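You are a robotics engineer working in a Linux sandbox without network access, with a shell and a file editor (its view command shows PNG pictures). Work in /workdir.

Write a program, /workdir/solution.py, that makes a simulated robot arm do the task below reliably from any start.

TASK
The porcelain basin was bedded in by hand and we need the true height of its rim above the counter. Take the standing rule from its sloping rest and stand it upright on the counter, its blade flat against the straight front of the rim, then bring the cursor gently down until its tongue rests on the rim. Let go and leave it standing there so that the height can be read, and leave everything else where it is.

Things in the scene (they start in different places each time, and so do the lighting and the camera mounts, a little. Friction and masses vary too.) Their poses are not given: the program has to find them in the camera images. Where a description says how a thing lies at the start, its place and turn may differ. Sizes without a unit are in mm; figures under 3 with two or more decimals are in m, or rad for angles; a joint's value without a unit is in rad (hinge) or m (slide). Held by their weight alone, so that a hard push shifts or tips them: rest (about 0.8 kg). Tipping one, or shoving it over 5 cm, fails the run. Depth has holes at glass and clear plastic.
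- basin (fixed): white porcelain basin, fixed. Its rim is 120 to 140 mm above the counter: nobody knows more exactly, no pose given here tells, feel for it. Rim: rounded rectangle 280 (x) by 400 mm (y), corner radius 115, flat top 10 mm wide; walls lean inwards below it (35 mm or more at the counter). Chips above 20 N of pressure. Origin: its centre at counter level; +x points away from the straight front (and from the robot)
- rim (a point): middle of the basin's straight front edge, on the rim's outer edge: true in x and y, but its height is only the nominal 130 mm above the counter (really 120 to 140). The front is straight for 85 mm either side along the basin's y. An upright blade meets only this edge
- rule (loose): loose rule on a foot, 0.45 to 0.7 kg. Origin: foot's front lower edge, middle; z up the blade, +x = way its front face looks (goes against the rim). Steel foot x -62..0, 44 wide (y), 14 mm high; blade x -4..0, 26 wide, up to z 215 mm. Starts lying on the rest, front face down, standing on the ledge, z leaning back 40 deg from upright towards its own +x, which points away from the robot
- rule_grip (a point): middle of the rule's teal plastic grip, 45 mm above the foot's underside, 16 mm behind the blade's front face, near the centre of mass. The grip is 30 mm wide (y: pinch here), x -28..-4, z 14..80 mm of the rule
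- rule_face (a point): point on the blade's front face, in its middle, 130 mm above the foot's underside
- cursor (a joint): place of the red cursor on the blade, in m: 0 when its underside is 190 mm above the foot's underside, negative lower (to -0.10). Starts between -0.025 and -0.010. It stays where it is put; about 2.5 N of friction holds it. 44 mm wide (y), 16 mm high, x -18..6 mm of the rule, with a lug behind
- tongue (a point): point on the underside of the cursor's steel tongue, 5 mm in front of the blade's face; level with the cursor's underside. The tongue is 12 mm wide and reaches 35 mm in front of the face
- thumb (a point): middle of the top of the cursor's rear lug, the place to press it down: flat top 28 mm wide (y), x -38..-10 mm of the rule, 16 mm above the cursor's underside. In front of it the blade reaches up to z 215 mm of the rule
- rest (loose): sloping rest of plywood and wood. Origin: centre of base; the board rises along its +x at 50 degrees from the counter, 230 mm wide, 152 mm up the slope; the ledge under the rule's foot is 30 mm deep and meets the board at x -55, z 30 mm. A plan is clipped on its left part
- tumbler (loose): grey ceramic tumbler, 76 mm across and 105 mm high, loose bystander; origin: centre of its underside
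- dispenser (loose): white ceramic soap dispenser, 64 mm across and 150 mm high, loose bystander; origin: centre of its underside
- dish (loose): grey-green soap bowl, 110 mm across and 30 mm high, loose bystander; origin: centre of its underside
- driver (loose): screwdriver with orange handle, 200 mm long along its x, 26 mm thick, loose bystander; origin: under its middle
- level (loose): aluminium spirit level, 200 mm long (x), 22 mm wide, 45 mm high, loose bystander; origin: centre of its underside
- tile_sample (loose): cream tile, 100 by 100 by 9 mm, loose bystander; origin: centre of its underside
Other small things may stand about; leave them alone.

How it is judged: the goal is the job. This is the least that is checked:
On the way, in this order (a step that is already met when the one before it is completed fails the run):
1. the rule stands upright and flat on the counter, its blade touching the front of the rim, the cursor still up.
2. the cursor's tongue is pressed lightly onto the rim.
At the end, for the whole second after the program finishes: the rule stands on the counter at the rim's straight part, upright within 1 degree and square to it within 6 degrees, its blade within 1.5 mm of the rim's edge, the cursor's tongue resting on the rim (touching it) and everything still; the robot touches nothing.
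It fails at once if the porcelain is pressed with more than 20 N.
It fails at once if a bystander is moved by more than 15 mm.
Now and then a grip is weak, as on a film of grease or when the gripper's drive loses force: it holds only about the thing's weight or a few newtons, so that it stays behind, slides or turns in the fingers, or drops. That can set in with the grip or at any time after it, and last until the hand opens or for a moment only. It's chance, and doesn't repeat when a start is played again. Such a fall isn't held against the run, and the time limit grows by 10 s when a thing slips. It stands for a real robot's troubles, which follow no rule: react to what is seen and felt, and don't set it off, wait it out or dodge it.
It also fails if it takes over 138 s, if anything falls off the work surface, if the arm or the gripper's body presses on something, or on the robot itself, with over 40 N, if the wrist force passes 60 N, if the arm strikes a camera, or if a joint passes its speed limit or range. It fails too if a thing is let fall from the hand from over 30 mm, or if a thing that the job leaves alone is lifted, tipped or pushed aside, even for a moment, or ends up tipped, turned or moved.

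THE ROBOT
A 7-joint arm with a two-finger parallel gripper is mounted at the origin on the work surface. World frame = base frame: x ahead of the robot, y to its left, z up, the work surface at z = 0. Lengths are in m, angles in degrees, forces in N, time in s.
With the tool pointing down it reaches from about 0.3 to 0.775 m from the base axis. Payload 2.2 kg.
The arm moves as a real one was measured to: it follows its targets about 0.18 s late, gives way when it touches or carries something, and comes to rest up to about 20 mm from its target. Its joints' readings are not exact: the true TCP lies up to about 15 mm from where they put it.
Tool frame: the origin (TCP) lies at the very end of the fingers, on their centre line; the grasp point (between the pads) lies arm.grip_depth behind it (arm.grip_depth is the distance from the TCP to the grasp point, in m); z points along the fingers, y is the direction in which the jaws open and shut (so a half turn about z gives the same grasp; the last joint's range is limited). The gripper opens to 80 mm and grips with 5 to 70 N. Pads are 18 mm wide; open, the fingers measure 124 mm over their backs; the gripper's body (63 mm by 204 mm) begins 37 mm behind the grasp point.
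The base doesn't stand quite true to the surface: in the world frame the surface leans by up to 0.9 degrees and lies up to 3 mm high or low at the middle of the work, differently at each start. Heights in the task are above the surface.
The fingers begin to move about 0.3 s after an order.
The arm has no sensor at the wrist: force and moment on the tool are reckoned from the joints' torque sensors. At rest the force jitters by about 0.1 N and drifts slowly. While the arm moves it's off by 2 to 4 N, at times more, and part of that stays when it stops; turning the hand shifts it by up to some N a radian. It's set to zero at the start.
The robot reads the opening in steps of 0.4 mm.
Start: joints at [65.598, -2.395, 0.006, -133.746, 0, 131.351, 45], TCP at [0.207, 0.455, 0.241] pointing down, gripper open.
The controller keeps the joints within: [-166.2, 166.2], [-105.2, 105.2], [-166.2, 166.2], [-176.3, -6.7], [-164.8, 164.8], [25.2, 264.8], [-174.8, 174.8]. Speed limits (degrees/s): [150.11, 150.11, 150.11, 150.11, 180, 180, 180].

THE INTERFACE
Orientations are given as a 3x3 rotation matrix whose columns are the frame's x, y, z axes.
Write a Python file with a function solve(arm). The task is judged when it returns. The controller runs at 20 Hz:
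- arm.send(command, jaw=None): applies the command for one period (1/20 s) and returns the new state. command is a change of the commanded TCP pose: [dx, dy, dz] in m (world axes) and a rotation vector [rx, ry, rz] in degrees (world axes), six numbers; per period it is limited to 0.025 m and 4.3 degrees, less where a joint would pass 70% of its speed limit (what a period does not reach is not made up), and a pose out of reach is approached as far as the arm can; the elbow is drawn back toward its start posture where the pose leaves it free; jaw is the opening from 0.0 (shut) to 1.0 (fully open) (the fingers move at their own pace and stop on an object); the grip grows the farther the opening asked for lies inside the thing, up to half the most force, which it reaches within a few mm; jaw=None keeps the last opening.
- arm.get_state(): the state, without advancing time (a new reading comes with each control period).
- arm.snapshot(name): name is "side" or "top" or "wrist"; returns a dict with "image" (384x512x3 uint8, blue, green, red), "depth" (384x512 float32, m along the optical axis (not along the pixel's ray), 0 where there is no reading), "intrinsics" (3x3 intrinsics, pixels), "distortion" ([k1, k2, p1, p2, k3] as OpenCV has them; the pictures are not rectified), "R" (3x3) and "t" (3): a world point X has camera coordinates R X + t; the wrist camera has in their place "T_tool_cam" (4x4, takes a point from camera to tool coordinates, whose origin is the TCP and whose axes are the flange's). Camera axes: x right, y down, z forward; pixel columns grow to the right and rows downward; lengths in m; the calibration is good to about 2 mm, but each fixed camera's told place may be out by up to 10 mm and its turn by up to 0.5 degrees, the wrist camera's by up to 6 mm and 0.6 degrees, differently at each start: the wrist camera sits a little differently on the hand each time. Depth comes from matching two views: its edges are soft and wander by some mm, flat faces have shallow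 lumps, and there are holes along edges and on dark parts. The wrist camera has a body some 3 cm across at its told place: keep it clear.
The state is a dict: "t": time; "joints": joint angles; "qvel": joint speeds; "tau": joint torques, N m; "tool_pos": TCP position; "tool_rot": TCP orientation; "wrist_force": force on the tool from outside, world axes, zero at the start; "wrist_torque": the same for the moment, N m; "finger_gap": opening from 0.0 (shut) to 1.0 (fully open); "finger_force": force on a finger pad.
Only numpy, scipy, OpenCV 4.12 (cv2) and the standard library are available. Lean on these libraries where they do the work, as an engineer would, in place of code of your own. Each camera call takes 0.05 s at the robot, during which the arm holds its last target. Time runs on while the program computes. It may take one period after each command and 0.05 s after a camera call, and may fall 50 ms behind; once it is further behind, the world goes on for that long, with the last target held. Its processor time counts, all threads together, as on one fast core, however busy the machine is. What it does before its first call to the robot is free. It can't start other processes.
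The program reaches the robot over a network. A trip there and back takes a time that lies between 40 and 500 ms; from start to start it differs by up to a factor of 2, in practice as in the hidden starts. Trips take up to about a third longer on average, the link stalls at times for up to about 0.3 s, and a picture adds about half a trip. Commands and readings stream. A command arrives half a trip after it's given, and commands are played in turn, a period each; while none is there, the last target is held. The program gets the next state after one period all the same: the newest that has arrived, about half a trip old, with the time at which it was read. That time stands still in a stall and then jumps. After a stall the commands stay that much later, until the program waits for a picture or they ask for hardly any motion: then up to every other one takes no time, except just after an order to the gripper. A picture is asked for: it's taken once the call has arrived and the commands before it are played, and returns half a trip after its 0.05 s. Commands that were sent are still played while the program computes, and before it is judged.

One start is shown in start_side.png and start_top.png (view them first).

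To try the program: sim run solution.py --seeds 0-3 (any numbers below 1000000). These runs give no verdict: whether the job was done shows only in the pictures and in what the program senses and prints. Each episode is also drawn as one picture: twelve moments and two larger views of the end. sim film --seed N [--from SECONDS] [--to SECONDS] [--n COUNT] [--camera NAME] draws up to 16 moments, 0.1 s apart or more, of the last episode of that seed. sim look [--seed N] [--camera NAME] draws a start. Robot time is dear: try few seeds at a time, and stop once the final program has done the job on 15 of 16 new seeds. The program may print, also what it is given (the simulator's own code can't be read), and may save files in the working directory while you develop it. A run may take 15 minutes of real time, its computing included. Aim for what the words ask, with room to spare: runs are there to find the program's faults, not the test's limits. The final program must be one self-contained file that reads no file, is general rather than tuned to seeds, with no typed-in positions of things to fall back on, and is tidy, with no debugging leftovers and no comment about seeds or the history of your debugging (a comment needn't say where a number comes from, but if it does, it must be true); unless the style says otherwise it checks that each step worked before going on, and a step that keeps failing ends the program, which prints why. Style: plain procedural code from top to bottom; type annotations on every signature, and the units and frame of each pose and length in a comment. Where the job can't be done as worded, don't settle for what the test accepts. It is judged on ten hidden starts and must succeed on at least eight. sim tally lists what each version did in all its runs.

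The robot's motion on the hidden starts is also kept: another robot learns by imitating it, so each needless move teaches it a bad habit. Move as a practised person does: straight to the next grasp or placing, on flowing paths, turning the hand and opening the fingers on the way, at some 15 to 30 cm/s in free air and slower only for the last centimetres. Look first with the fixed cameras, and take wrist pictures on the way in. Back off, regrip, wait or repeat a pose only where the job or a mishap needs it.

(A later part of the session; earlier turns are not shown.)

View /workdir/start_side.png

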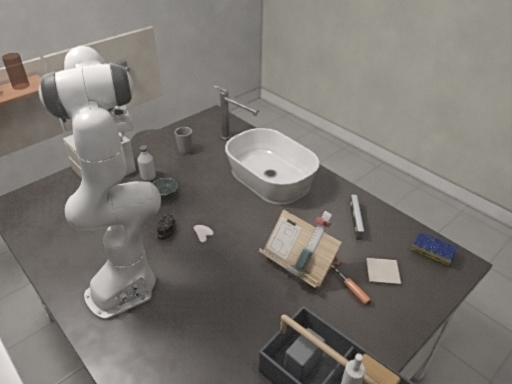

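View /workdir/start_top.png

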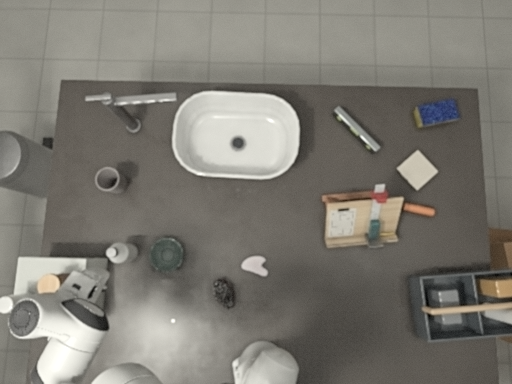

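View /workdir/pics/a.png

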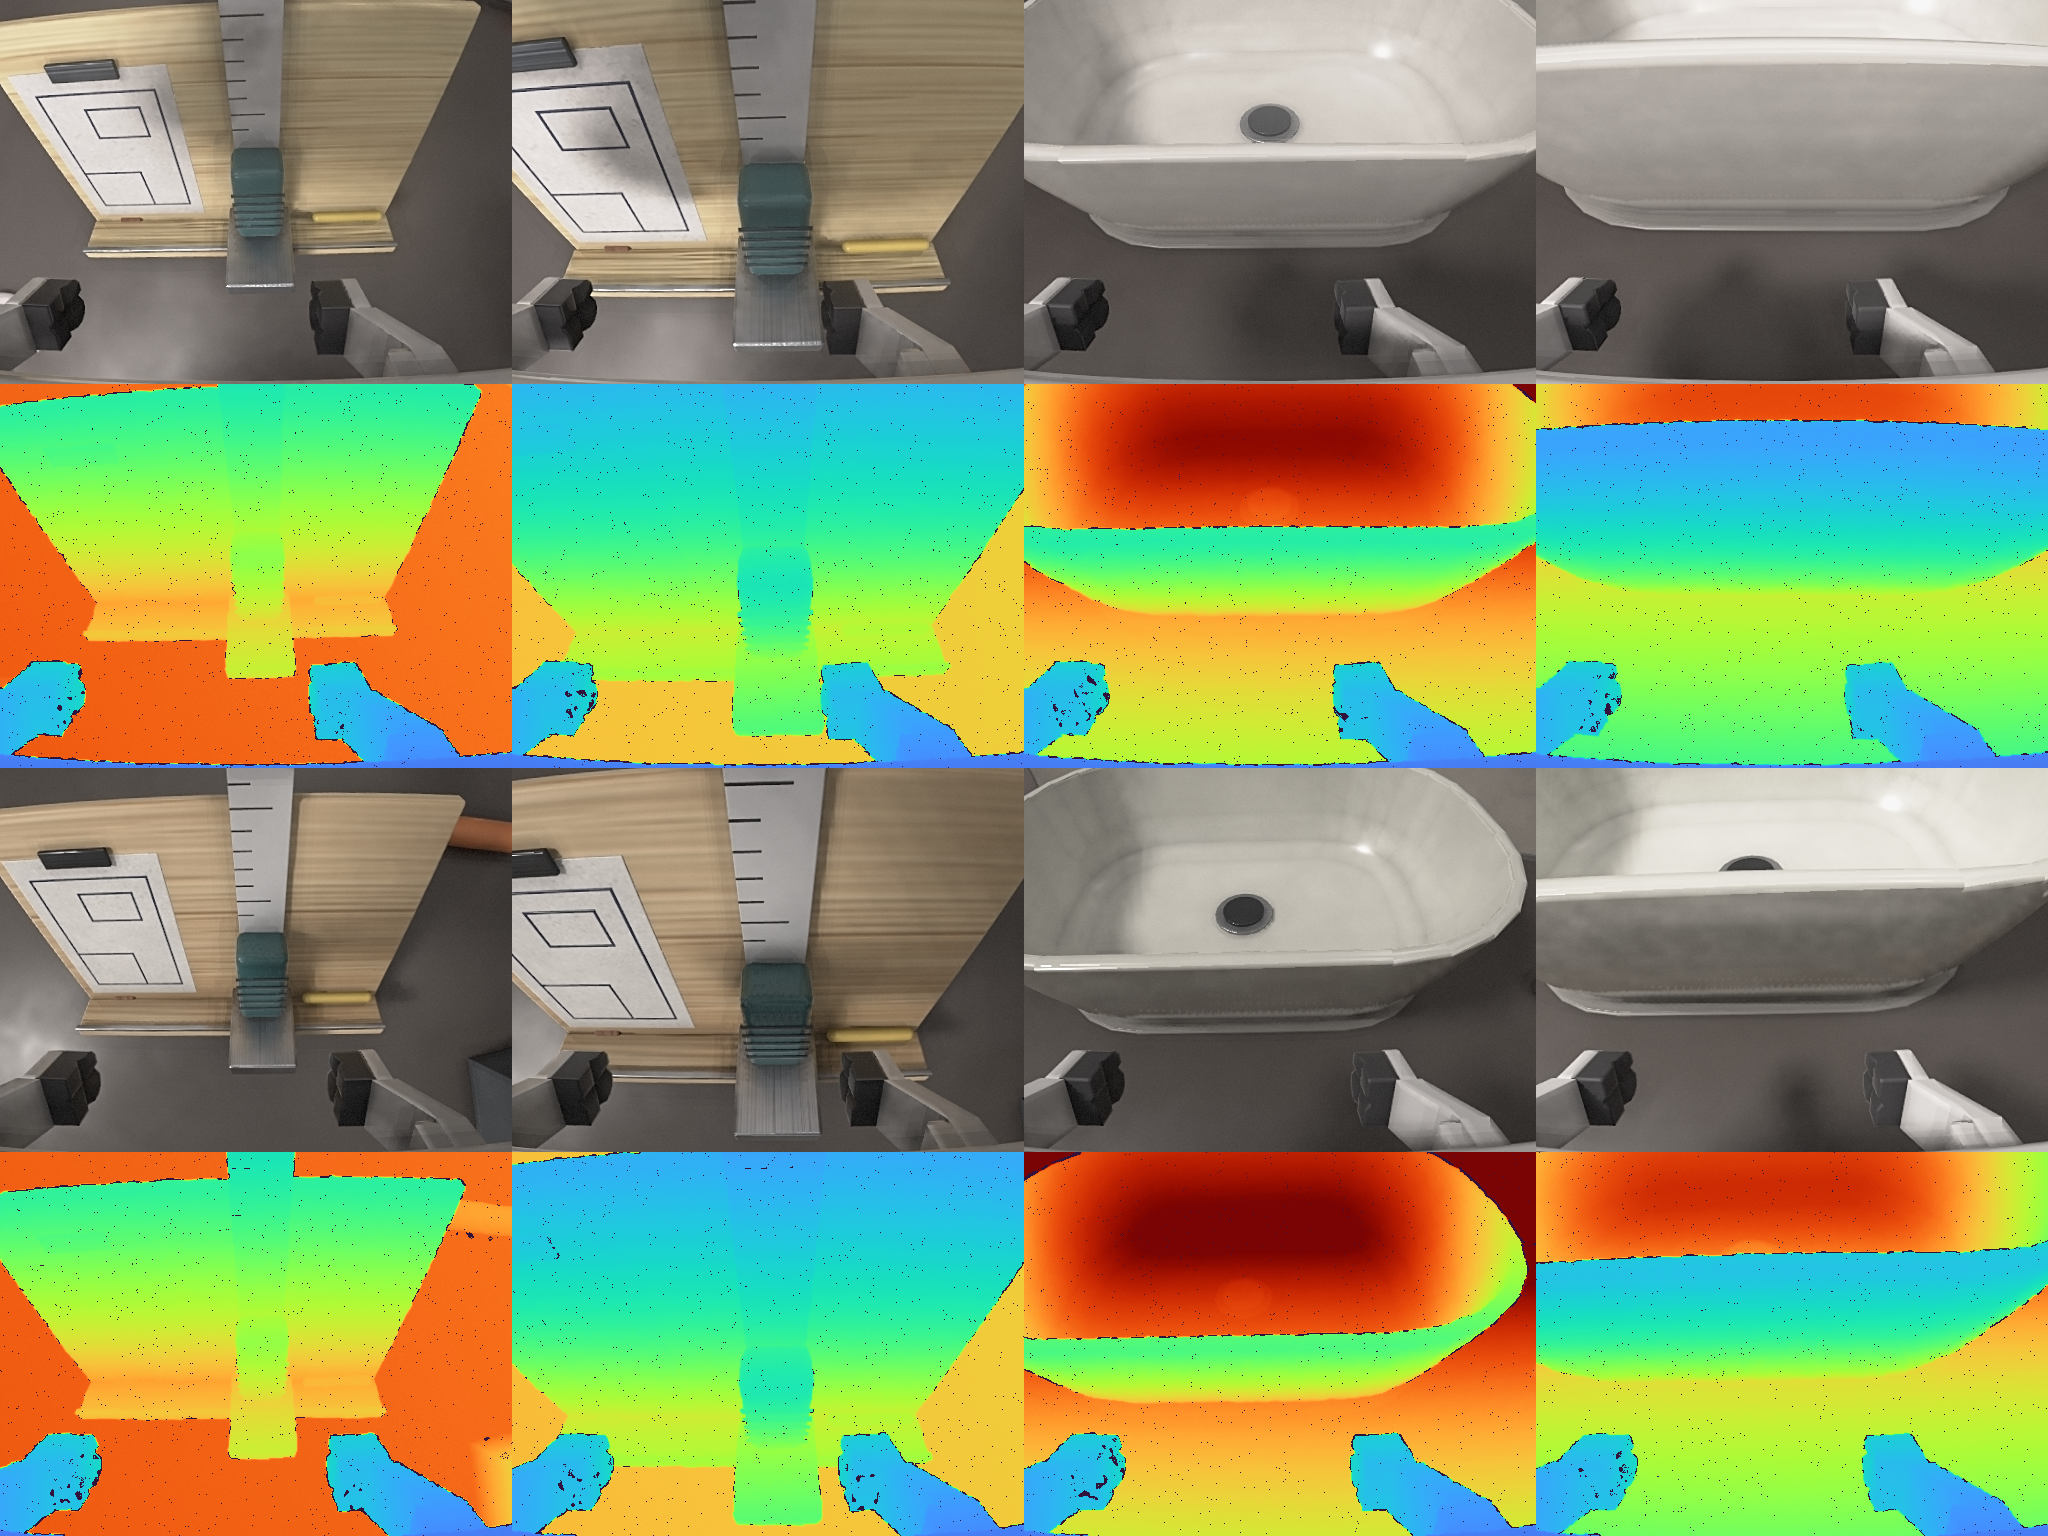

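```bash
cd /workdir; cat > kin.py <<'E'
import numpy as np
from scipy.spatial.transform import Rotation as Ro
A=[0,0,0,0.0825,-0.0825,0,0.088];D=[0.333,0,0.316,0,0.384,0,0];AL=np.radians([0,-90,90,90,-90,90,90])
def fk(q,allf=False):
    T=np.eye(4);F=[]
    for a,d,al,t in zip(A,D,AL,q):
        ca,sa,c,s=np.cos(al),np.sin(al),np.cos(t),np.sin(t)
        T=T@np.array([[c,-s,0,a],[s*ca,c*ca,-sa,-d*sa],[s*sa,c*sa,ca,d*ca],[0,0,0,1]]);F.append(T)
    c=np.sqrt(.5);E=T@np.array([[c,c,0,0],[-c,c,0,0],[0,0,1,0.107+0.1122],[0,0,0,1]])
    Z=np.array([f[:3,2] for f in F]);O=np.array([f[:3,3] for f in F])
    J=np.vstack([np.cross(Z,E[:3,3]-O).T,Z.T])
    return (E,J,F) if allf else (E,J)
Q0=np.radians([65.598,-2.395,0.006,-133.746,0,131.351,45])
E
cat > id1.py <<'E'
import pickle,numpy as np
from kin import *
np.set_printoptions(precision=2,suppress=True,linewidth=200)
for k in (0,1):
  log,pics=pickle.load(open(f'data/p1_{k}.pkl','rb'))
  for i in (0,100,300,450):
    s=log[i][2];E,J=fk(np.radians(s['joints']));print((E[:3,3]-s['tool_pos'])*1000,Ro.from_matrix(E[:3,:3]@s['tool_rot'].T).as_rotvec(degrees=True))
log,pics=pickle.load(open(f'data/p1_1.pkl','rb'))
for i,(p,R,s) in enumerate(log):
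    if i%6==0: print(i,round(s['t'],2),(p*1000).round(),((s['tool_pos']-p)*1000).round(1),Ro.from_matrix(s['tool_rot']@R.T).as_rotvec(degrees=True).round(1),s['wrist_force'].round(1),s['joints'].round(1))
E
python3 id1.py
```

```text
[0. 0. 0.] [0. 0. 0.]
[-0. -0. -0.] [-0.  0.  0.]
[ 0. -0. -0.] [-0. -0.  0.]
[ 0. -0. -0.] [-0. -0.  0.]
[ 0. -0.  0.] [0. 0. 0.]
[-0. -0.  0.] [-0.  0.  0.]
[ 0. -0.  0.] [-0. -0.  0.]
[ 0. -0.  0.] [-0. -0.  0.]
0 0.53 [207. 455. 239.] [-0.3  0.2 -0.1] [-0.  0.  0.] [-0.1 -0.4 -0. ] [  65.6   -2.1    0.  -133.8   -0.   131.3   45. ]
6 0.81 [218. 443. 244.] [-12.1  11.6  -5.4] [-0.2  0.3  1.2] [-0.  -0.4 -0.1] [  65.6   -2.1    0.  -133.8    0.   131.3   45. ]
12 1.16 [245. 417. 256.] [-38.7  38.2 -16.8] [-0.6  1.   4. ] [-0.  -0.5 -0. ] [  65.6   -2.1    0.  -133.8    0.   131.3   45. ]
18 1.47 [281. 377. 270.] [-64.7  73.2 -31.2] [-1.1  2.   6.8] [-0.9  0.7 -0.5] [  65.2   -2.2   -0.9 -133.8    0.   131.3   45. ]
24 1.72 [322. 326. 285.] [-81.  107.5 -39.5] [-1.2  2.8  9. ] [ 0.3  1.2 -1.5] [  63.4   -3.7   -2.4 -134.6   -0.4  131.3   45. ]
30 2.08 [361. 266. 297.] [-75.  121.2 -32.7] [-1.3  2.9 10.1] [-0.6  0.4  0.1] [  59.2   -8.4   -5.3 -137.2   -2.1  130.6   43.8]
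36 2.37 [395. 199. 304.] [-67.8 137.6 -24.3] [-1.5  3.2 11.6] [ 0.2 -0.5 -1. ] [  54.4  -12.5   -8.1 -139.4   -3.9  130.    42.5]
42 2.61 [420. 127. 304.] [-59.8 160.5 -13.7] [-1.8  3.7 13.8] [ 1.4 -0.3  0.2] [  49.8  -15.6  -10.5 -141.    -5.5  130.    41.4]
48 2.9 [434.  52. 296.] [-40.3 168.2   2.6] [-2.2  4.4 14.5] [ 2.  -0.5 -0.1] [  43.4  -18.7  -13.3 -142.8   -7.4  130.    39.8]
54 3.21 [437. -21. 281.] [-17.  166.6  20.1] [-2.3  4.9 14.3] [ 2.1 -1.1 -0.1] [  36.   -21.1  -16.2 -144.7   -9.   131.1   37.8]
60 3.54 [431. -92. 261.] [  7.3 153.7  33.1] [-1.9  4.6 12.9] [ 2.3 -1.3 -0.1] [  27.6  -22.4  -19.4 -147.3  -10.1  134.9   35.2]
66 3.88 [ 417. -156.  237.] [ 24.2 149.8  44.4] [-1.5  4.3 12.3] [ 2.9 -0.6  0.2] [  20.7  -22.6  -22.2 -149.8  -10.4  139.2   32.6]
72 4.14 [ 400. -210.  213.] [ 34.6 141.1  55.1] [-1.3  3.6 11.7] [ 2.5 -1.   1. ] [  14.5  -22.5  -25.3 -152.2  -10.4  143.7   29.3]
78 4.44 [ 384. -252.  192.] [ 36.1 116.8  55.4] [-1.3  2.7  9.8] [ 3.2 -4.   0.6] [   8.6  -21.   -29.4 -154.5   -9.5  149.4   24.6]
84 4.7 [ 372. -278.  179.] [34.2 94.6 48.1] [-0.7  2.1  7.7] [ 2.9 -2.7  1.7] [   5.5  -17.7  -33.2 -155.2   -5.2  154.3   18.5]
90 5.82 [ 369. -286.  175.] [-4.5  8.2 -0.5] [ 0.9  0.1 -0.3] [ 3.2 -2.9  0.9] [   3.4   -6.7  -41.6 -154.3   20.2  162.8   -6.6]
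96 6.12 [ 369. -286.  175.] [-4.1  8.5 -0.4] [ 0.9  0.1 -0.3] [ 3.5 -3.1  0.6] [   3.4   -6.7  -41.6 -154.3   20.3  162.8   -6.6]
102 6.49 [ 369. -286.  175.] [-4.   8.6 -0.1] [ 0.9  0.  -0.3] [ 3.2 -3.2  1.2] [   3.    -6.7  -41.1 -154.3   20.4  162.8   -6.6]
108 6.78 [ 369. -286.  175.] [-4.2  8.2  0.4] [ 0.8 -0.1 -0.4] [ 2.5 -2.7  0.9] [   0.3   -6.6  -38.3 -154.3   21.4  162.8   -7.3]
114 7.82 [ 372. -286.  164.] [-8.   8.5 11.3] [ 0.5 -0.  -0.4] [ 4.  -2.4  0.3] [  -6.1   -6.1  -31.5 -154.3   23.3  162.8   -8.6]
120 8.12 [ 380. -287.  138.] [-16.2   9.3  36.8] [ 0.5 -0.  -0.4] [ 4.  -2.3  0.8] [  -6.2   -6.   -31.3 -154.3   23.5  162.8   -8.7]
126 8.44 [ 384. -287.  127.] [-17.2  11.   38.7] [ 1.1 -0.5 -0.4] [ 2.7 -3.6  1.7] [  -6.9   -3.9  -29.5 -153.6   30.7  163.3  -14.2]
132 8.71 [ 384. -287.  127.] [-11.   11.1  19. ] [ 1.1 -0.5 -0.4] [ 3.1 -3.4  1.4] [  -8.2    1.   -25.9 -151.7   41.3  164.7  -22.1]
138 9.03 [ 384. -287.  127.] [-5.5  9.  -0. ] [ 0.8  0.5 -0.2] [ 2.5 -4.7  0.6] [ -11.8    5.5  -21.1 -149.5   46.4  165.6  -26. ]
144 10.12 [ 384. -289.  132.] [-4.   9.1 -6.2] [ 0.9  0.5 -0.6] [ 3.1 -4.2  1.8] [ -18.2    5.6  -14.7 -149.3   46.4  166.   -26. ]
150 10.43 [ 384. -294.  157.] [ -4.   14.7 -31. ] [ 0.8  1.9 -1.3] [ 3.2 -4.4  1.6] [ -18.3    5.6  -14.6 -149.3   46.4  166.   -26. ]
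156 10.65 [ 386. -297.  195.] [ -5.6  16.1 -68. ] [ 0.5  4.2 -2.4] [ 3.5 -3.8  1.3] [ -19.3    5.6  -13.8 -149.1   46.1  166.   -26. ]
162 11.03 [ 393. -289.  236.] [-10.2  -5.2 -86.5] [-1.3  6.  -2.2] [ 2.7 -3.   0.1] [ -22.2    2.7  -13.  -148.9   41.4  164.7  -25.2]
168 11.31 [ 407. -261.  273.] [-20.1 -36.9 -86.6] [-1.2  7.2 -3. ] [ 3.4 -3.3  0.7] [ -24.3   -2.5  -12.7 -148.9   37.8  161.   -23.7]
174 11.59 [ 429. -207.  296.] [-35.3 -85.  -71.8] [-1.2  8.2 -3.8] [ 2.3 -2.9  2.7] [ -25.2   -7.9  -12.  -148.9   36.2  157.4  -22.6]
180 11.91 [ 462. -125.  302.] [ -52.9 -147.7  -40.1] [-1.4  9.2 -4.1] [ 2.9 -3.2  1.8] [ -25.   -12.9  -10.1 -149.    36.1  155.   -21.2]
186 12.22 [496. -39. 289.] [ -64.7 -181.6   -0.3] [-1.1 10.  -3.4] [ 1.7 -3.5  2.4] [ -21.2  -18.    -7.3 -151.    38.3  155.2  -18.6]
192 12.53 [522.  20. 263.] [ -60.1 -159.7   36.6] [-1.1  9.6 -3.3] [ 2.1 -3.5  2.3] [ -12.1  -20.2   -3.5 -153.7   46.1  162.4  -16.9]
198 12.82 [541.  52. 225.] [-54.9 -94.2  70.6] [ 0.3  8.1 -3.9] [ 2.9 -2.9  3.3] [   5.1  -18.2   -3.  -154.3   63.6  175.   -20.9]
204 13.12 [552.  64. 185.] [-56.8 -59.5  88.8] [ 0.6  8.9 -3.8] [ 1.2 -3.   3.6] [  17.6  -11.6   -7.2 -147.   100.   180.2  -52.6]
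210 13.4 [559.  64. 148.] [-48.5 -39.  101.2] [ 0.2  8.5 -3.9] [-0.6 -1.8  3.5] [  14.3   -4.9   -5.  -139.4  132.8  177.7  -86.9]
216 13.72 [561.  61. 125.] [-32.1 -18.4  80.5] [ 0.3  6.5 -2.6] [ 2.3 -1.7  2.5] [  11.5    2.6   -4.5 -136.8  151.5  169.  -108.6]
222 13.97 [562.  60. 120.] [-24.  -16.1  58.8] [ 0.5  5.  -1.8] [ 0.8 -2.   4.3] [  11.5    6.7   -5.7 -136.7  154.9  163.  -113.5]
228 14.3 [562.  60. 120.] [-16.  -21.6  26.1] [ 0.6  3.1 -1. ] [ 0.6 -2.8  3.5] [  12.2   11.7   -8.1 -136.7  156.1  156.  -116.2]
234 14.62 [562.  60. 120.] [-14.6 -23.8  13.1] [ 0.5  2.7 -0.7] [ 1.  -3.2  2.8] [  13.2   13.7   -9.6 -136.7  156.1  153.5 -116.6]
240 15.69 [564.  61. 111.] [-16.3 -24.4  22.6] [ 0.1  2.5 -0.5] [ 1.3 -3.2  3.3] [  15.4   13.7  -11.8 -136.7  156.1  153.4 -116.6]
246 15.98 [570.  62.  88.] [-22.4 -26.   45.6] [ 0.1  2.5 -0.5] [ 1.3 -2.8  3.2] [  15.4   13.7  -11.8 -136.7  156.1  153.4 -116.6]
252 16.29 [576.  64.  68.] [-27.  -26.6  61.6] [ 0.3  2.3 -0.5] [ 0.4 -2.6  4. ] [  16.    14.4  -12.4 -136.7  156.4  152.4 -116.6]
258 16.58 [576.  64.  65.] [-27.3 -25.   45.9] [ 0.8  2.4 -0.6] [ 0.5 -2.5  3.6] [  16.6   17.3  -13.  -136.4  157.2  149.8 -116.6]
264 16.78 [576.  64.  65.] [-23.7 -23.8  30.2] [ 0.9  2.4 -0.6] [ 1.1 -3.3  2.6] [  17.1   20.1  -13.4 -135.4  157.9  148.1 -116.7]
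270 17.16 [576.  64.  65.] [-18.7 -23.   13.7] [ 0.7  2.7 -0.5] [ 0.7 -2.6  3.6] [  17.8   23.2  -14.  -133.8  158.5  146.8 -116.7]
276 18.2 [578.  64.  65.] [-19.3 -23.9  14.8] [ 0.4  2.5 -0.4] [ 0.4 -2.8  2.4] [  18.6   23.3  -14.8 -133.7  158.5  146.8 -116.7]
282 18.52 [580.  65.  65.] [-21.1 -24.4  14.8] [ 0.3  2.5 -0.4] [ 0.5 -3.   3. ] [  18.7   23.3  -14.8 -133.7  158.5  146.8 -116.7]
288 18.8 [582.  65.  65.] [-21.9 -24.4  15.5] [ 0.3  2.4 -0.3] [ 0.3 -2.3  2.8] [  18.9   23.3  -15.  -133.6  158.5  146.8 -116.7]
294 19.13 [583.  66.  65.] [-22.  -24.4  15.8] [ 0.2  2.2 -0.3] [ 1.7 -2.6  3.1] [  19.2   23.4  -15.2 -133.4  158.5  146.8 -116.7]
300 19.36 [585.  66.  65.] [-22.4 -24.6  15.8] [ 0.1  2.2 -0.2] [-0.4 -3.3  2.2] [  19.4   23.6  -15.4 -133.1  158.5  146.8 -116.7]
306 19.69 [587.  67.  65.] [-22.1 -24.6  15.8] [-0.1  2.  -0.1] [ 1.1 -2.2  4.7] [  19.7   23.9  -15.7 -132.8  158.5  146.8 -116.7]
312 20.01 [588.  67.  65.] [-21.4 -24.5  15.8] [-0.2  1.9  0. ] [ 0.7 -1.9  3.9] [  20.    24.1  -15.9 -132.5  158.5  146.8 -116.7]
318 20.32 [588.  67.  65.] [-19.6 -24.1  15.8] [-0.4  1.8  0.1] [ 1.  -2.8  3.6] [  20.2   24.3  -16.1 -132.2  158.5  146.8 -116.7]
324 20.57 [587.  67.  65.] [-17.  -23.4  15.8] [-0.5  1.7  0.2] [ 1.9 -2.8  3.2] [  20.5   24.5  -16.3 -131.9  158.5  146.8 -116.7]
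330 20.93 [585.  66.  65.] [-15.  -23.   15.6] [-0.6  1.7  0.3] [ 1.2 -2.4  2.9] [  20.8   24.6  -16.6 -131.9  158.5  146.8 -116.7]
336 21.17 [583.  66.  65.] [-13.3 -22.7  15.7] [-0.7  1.7  0.3] [ 1.  -2.3  3.8] [  20.9   24.6  -16.8 -131.9  158.5  146.8 -116.7]
342 21.52 [582.  65.  65.] [-11.5 -22.8  15.5] [-0.8  1.7  0.2] [ 1.  -1.4  3.5] [  21.1   24.6  -17.  -131.9  158.5  146.8 -116.7]
348 21.82 [580.  65.  65.] [ -9.8 -22.8  15.5] [-0.8  1.7  0.2] [ 1.5 -1.2  3.2] [  21.2   24.7  -17.1 -131.9  158.5  146.8 -116.7]
354 22.13 [578.  64.  65.] [ -8.  -22.7  15.4] [-0.9  1.7  0.2] [ 0.9 -1.6  3.3] [  21.3   24.7  -17.2 -131.9  158.6  146.8 -116.7]
360 22.4 [576.  64.  65.] [ -6.5 -22.7  15.2] [-0.9  1.7  0.1] [ 0.8 -1.   3.6] [  21.3   24.7  -17.2 -131.9  158.6  146.8 -116.7]
366 22.67 [576.  64.  65.] [ -7.6 -23.1  14.5] [-0.9  1.8  0.1] [ 1.1 -2.8  3. ] [  21.3   24.7  -17.3 -132.   158.6  146.8 -116.7]
372 22.99 [576.  64.  64.] [ -8.9 -23.6  14.1] [-0.9  2.   0.1] [ 1.4 -3.1  4.3] [  21.4   24.7  -17.3 -132.2  158.6  146.8 -116.7]
378 23.33 [576.  64.  63.] [ -9.9 -24.   15.2] [-1.   2.1  0. ] [ 0.6 -2.2  3.5] [  21.4   24.7  -17.4 -132.3  158.6  146.8 -116.7]
384 23.52 [576.  64.  61.] [ -9.9 -24.   17. ] [-1.   2.1  0. ] [ 0.7 -2.2  3.7] [  21.4   24.7  -17.4 -132.3  158.6  146.8 -116.7]
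390 23.91 [576.  64.  59.] [-10.6 -24.1  18.3] [-0.9  2.2 -0.1] [ 0.9 -2.7  3. ] [  21.4   24.7  -17.4 -132.4  158.7  146.8 -116.7]
396 24.06 [576.  64.  57.] [-10.9 -24.1  19.8] [-0.9  2.2 -0.1] [ 1.3 -2.8  2.1] [  21.4   24.7  -17.4 -132.4  158.7  146.7 -116.7]
402 24.47 [576.  64.  55.] [-11.2 -24.   19.5] [-0.9  2.2 -0.1] [ 0.6 -3.2  4. ] [  21.4   25.   -17.4 -132.4  158.8  146.4 -116.7]
408 24.73 [576.  64.  54.] [-11.3 -24.   20.5] [-0.8  2.2 -0.1] [-0.2 -1.8  4.3] [  21.4   25.1  -17.4 -132.4  158.9  146.3 -116.7]
414 25.07 [576.  64.  53.] [-11.6 -24.   19.3] [-0.8  2.2 -0.1] [ 1.  -2.6  3.3] [  21.4   25.4  -17.4 -132.4  158.9  146.1 -116.7]
420 25.4 [576.  64.  53.] [-12.  -24.   17.2] [-0.7  2.2 -0.1] [ 1.9 -2.8  3.7] [  21.4   25.6  -17.4 -132.4  159.   145.8 -116.7]
426 25.73 [576.  64.  55.] [-12.3 -24.   13.6] [-0.7  2.2 -0.1] [ 1.1 -2.4  5.2] [  21.4   25.9  -17.4 -132.4  159.1  145.6 -116.7]
432 25.95 [576.  64.  57.] [-12.4 -24.   11.5] [-0.7  2.2 -0.1] [ 0.9 -2.5  5.1] [  21.4   25.9  -17.4 -132.4  159.1  145.5 -116.7]
438 26.27 [576.  64.  58.] [-12.4 -24.    9.7] [-0.7  2.2 -0.1] [ 0.7 -2.6  5.2] [  21.4   25.9  -17.4 -132.4  159.1  145.5 -116.7]
444 26.62 [576.  64.  60.] [-12.4 -24.    7.9] [-0.7  2.2 -0.1] [ 0.6 -2.9  4.8] [  21.4   25.9  -17.4 -132.4  159.1  145.5 -116.7]
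450 26.88 [576.  64.  62.] [-12.4 -24.1   6.1] [-0.7  2.2 -0.1] [ 0.5 -3.3  4.7] [  21.4   25.9  -17.4 -132.4  159.1  145.5 -116.7]
456 27.2 [576.  64.  64.] [-12.3 -24.2   4.4] [-0.7  2.2 -0.1] [ 0.9 -2.9  4.4] [  21.5   25.9  -17.5 -132.4  159.1  145.5 -116.7]
462 27.52 [576.  64.  65.] [-12.3 -24.3   3.3] [-0.8  2.2 -0.1] [ 1.3 -2.6  4.2] [  21.5   25.9  -17.5 -132.4  159.1  145.5 -116.7]
468 27.77 [576.  64.  65.] [-11.9 -24.3   4.1] [-0.7  2.1 -0.1] [ 0.5 -3.1  3.4] [  21.5   25.8  -17.5 -132.4  159.1  145.5 -116.7]
474 28.11 [575.  63.  73.] [ -9.7 -23.8  -1.7] [-0.3  0.6 -0.1] [ 0.7 -2.3  3.8] [  21.6   25.6  -17.6 -132.4  159.1  145.5 -116.7]
480 28.42 [570.  62. 108.] [ -4.4 -22.4 -36. ] [ 1.1 -4.9 -0.1] [ 0.5 -2.3  3.2] [  21.6   25.6  -17.6 -132.4  159.1  145.5 -116.7]
486 28.66 [563.  60. 156.] [  1.2 -21.3 -80.9] [  2.8 -11.9  -0.4] [ 1.4 -1.6  3.1] [  21.6   24.9  -17.6 -132.4  159.1  146.9 -116.7]
492 29.02 [557.  58. 201.] [   4.1  -19.7 -103.5] [  3.9 -16.6  -0.5] [ 1.6 -1.3  2.5] [  22.2   21.3  -17.6 -132.3  156.5  153.2 -114.4]
498 29.32 [553.  57. 228.] [  0.9 -22.4 -99.1] [  3.5 -13.6   0. ] [ 1.  -3.2  3.2] [  22.7   16.9  -16.1 -130.6  142.8  165.8 -100.9]
504 29.62 [552.  57. 230.] [  5.9 -20.7 -51.7] [ 1.6 -7.8  0. ] [ 2.9 -1.8  2.1] [  18.5   11.3   -7.1 -131.7  109.   177.   -66. ]
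510 29.93 [552.  57. 230.] [  7.  -24.1 -29. ] [ 0.3 -4.  -0. ] [ 2.2 -2.   2.4] [  16.9    7.    -5.6 -138.4   70.5  178.   -28.4]
```

```bash
cd /workdir; cat > id2.py <<'E'
import pickle,numpy as np
from kin import *
from scipy.optimize import least_squares
np.set_printoptions(precision=2,suppress=True,linewidth=200)
VL=np.radians([150.11]*4+[180]*3)*0.7*0.05
def err(E,p,R): return np.r_[p-E[:3,3],Ro.from_matrix(R@E[:3,:3].T).as_rotvec()]
def ik(q,dp,dR,w,lam=0.01):
    E,J=fk(q);p=E[:3,3]+dp;R=dR@E[:3,:3];q1=q.copy()
    for it in range(3):
        if it: E,J=fk(q1)
        Jp=J.T@np.linalg.inv(J@J.T+lam**2*np.eye(6))
        q1=q1+Jp@err(E,p,R)
        if it==0:
            n=np.linalg.svd(J)[2][-1]; q1+=n*(n@(w*(Q0-q)))
    d=q1-q; return q+d/max(1,np.max(abs(d)/VL))
def emu(log,w):
    q=np.radians(log[0][2]['joints']);p0,R0=log[0][:2];out=[]
    for p,R,s in log:
        q=ik(q,p-p0,R@R0.T,w);p0,R0=p,R;out.append(q)
    return np.degrees(out)
if __name__=='__main__':
  L=[pickle.load(open(f'data/p1_{k}.pkl','rb'))[0] for k in (0,1)]
  for name,w in [('q3 .02',[0,0,.02,0,0,0,0]),('q3 .05',[0,0,.05,0,0,0,0]),('q3 .1',[0,0,.1,0,0,0,0]),('no1 .02',[0,.02,.02,.02,.02,.02,.02]),('no17 .02',[0,.02,.02,.02,.02,.02,0]),('no17 .05',[0,.05,.05,.05,.05,.05,0]),('all.01',[.01]*7),('all.003',[.003]*7)]:
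    print(name)
    for log in L:
        Q=emu(log,np.array(w));M=np.array([s['joints'] for _,_,s in log])
        print('  ',np.sqrt(np.mean((Q[:-13]-M[13:])**2,0)),Q[[50,140,460]].round().tolist())
  for log in L: print([log[i][2]['joints'].round().tolist() for i in (63,146,465)])
E
python3 id2.py
```

```text
q3 .02
   [5.62 2.28 6.2  1.41 3.96 1.47 4.3 ] [[29.0, -25.0, -21.0, -150.0, -15.0, 136.0, 46.0], [27.0, 1.0, -52.0, -158.0, 48.0, 174.0, -13.0], [14.0, 45.0, -2.0, -138.0, -5.0, 239.0, 47.0]]
   [70.98 99.92 61.3   7.63 99.34 76.86 42.43] [[28.0, -25.0, -25.0, -150.0, -14.0, 137.0, 36.0], [0.0, 8.0, -33.0, -147.0, 52.0, 164.0, -31.0], [109.0, -142.0, -79.0, -136.0, 26.0, 261.0, -110.0]]
q3 .05
   [11.39  9.26 12.86  6.96  9.69  5.02  8.46] [[25.0, -25.0, -17.0, -150.0, -12.0, 137.0, 44.0], [-10.0, 1.0, -15.0, -158.0, 49.0, 175.0, -14.0], [7.0, 32.0, -0.0, -147.0, -7.0, 233.0, 47.0]]
   [15.08  1.5  14.93  1.72  3.67  2.19  7.17] [[24.0, -24.0, -21.0, -150.0, -11.0, 138.0, 33.0], [-26.0, 6.0, -8.0, -148.0, 45.0, 167.0, -26.0], [3.0, 24.0, 0.0, -131.0, 163.0, 148.0, -126.0]]
q3 .1
   [15.2  13.87 15.84  9.24 12.96  7.85 10.65] [[21.0, -24.0, -13.0, -150.0, -10.0, 137.0, 41.0], [-22.0, 1.0, -3.0, -158.0, 48.0, 175.0, -13.0], [6.0, 26.0, 0.0, -151.0, -7.0, 229.0, 47.0]]
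   [16.59  1.56 16.53  1.76  4.4   2.18  7.38] [[19.0, -24.0, -15.0, -150.0, -8.0, 138.0, 31.0], [-33.0, 6.0, -0.0, -149.0, 43.0, 167.0, -24.0], [3.0, 24.0, 0.0, -131.0, 163.0, 148.0, -126.0]]
no1 .02
   [4.21 2.22 4.52 1.4  4.01 1.48 3.53] [[28.0, -25.0, -20.0, -150.0, -14.0, 137.0, 45.0], [24.0, 1.0, -49.0, -158.0, 48.0, 174.0, -14.0], [10.0, 45.0, 2.0, -138.0, -4.0, 239.0, 43.0]]
   [ 84.05  57.39  86.77   9.22 116.42  61.79  86.15] [[28.0, -25.0, -24.0, -150.0, -14.0, 137.0, 35.0], [0.0, 8.0, -33.0, -147.0, 52.0, 164.0, -31.0], [130.0, -55.0, -129.0, -144.0, 4.0, 231.0, -5.0]]
no17 .02
   [2.31 2.23 2.59 1.46 2.28 1.54 2.24] [[28.0, -25.0, -20.0, -150.0, -14.0, 137.0, 45.0], [17.0, 1.0, -42.0, -158.0, 49.0, 175.0, -15.0], [10.0, 45.0, 3.0, -137.0, -4.0, 239.0, 43.0]]
   [ 74.18  62.    76.58  10.53 109.29  61.59  73.85] [[27.0, -25.0, -24.0, -150.0, -13.0, 137.0, 35.0], [-4.0, 7.0, -29.0, -148.0, 51.0, 165.0, -30.0], [117.0, -62.0, -117.0, -146.0, 13.0, 231.0, -21.0]]
no17 .05
   [7.75 2.11 8.11 1.42 4.67 1.57 3.79] [[23.0, -24.0, -15.0, -150.0, -11.0, 137.0, 42.0], [-11.0, 1.0, -14.0, -158.0, 49.0, 175.0, -14.0], [9.0, 45.0, 3.0, -138.0, -4.0, 239.0, 42.0]]
   [4.51 1.62 4.45 1.32 2.94 1.28 2.97] [[22.0, -24.0, -18.0, -150.0, -10.0, 138.0, 32.0], [-29.0, 6.0, -5.0, -149.0, 44.0, 167.0, -25.0], [21.0, 25.0, -17.0, -133.0, 160.0, 146.0, -117.0]]
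all.01
   [14.79  3.23 17.4   1.45 15.94  1.66 13.57] [[33.0, -26.0, -25.0, -150.0, -17.0, 136.0, 47.0], [58.0, -6.0, -91.0, -162.0, 5.0, 179.0, 19.0], [24.0, 46.0, -12.0, -137.0, -7.0, 240.0, 55.0]]
   [ 88.45  57.17  90.19   9.53 115.87  61.27  87.48] [[32.0, -26.0, -29.0, -150.0, -17.0, 137.0, 37.0], [75.0, -14.0, -117.0, -152.0, -8.0, 172.0, 13.0], [127.0, -56.0, -124.0, -144.0, 11.0, 231.0, -10.0]]
all.003
   [14.83  3.41 17.69  1.45 17.32  1.61 13.75] [[33.0, -26.0, -25.0, -150.0, -17.0, 136.0, 47.0], [59.0, -7.0, -93.0, -162.0, 1.0, 179.0, 22.0], [17.0, 45.0, -4.0, -137.0, -5.0, 239.0, 48.0]]
   [ 90.59  55.03  92.78   9.59 117.85  61.04  91.18] [[32.0, -26.0, -29.0, -150.0, -17.0, 137.0, 37.0], [76.0, -14.0, -118.0, -152.0, -6.0, 172.0, 12.0], [129.0, -54.0, -126.0, -144.0, 9.0, 231.0, -7.0]]
[[27.0, -22.0, -17.0, -148.0, -11.0, 135.0, 44.0], [14.0, 0.0, -39.0, -159.0, 48.0, 175.0, -12.0], [11.0, 46.0, 2.0, -137.0, -5.0, 239.0, 44.0]]
[[23.0, -23.0, -21.0, -149.0, -10.0, 137.0, 33.0], [-18.0, 6.0, -15.0, -149.0, 46.0, 166.0, -26.0], [22.0, 26.0, -18.0, -132.0, 159.0, 146.0, -117.0]]
```

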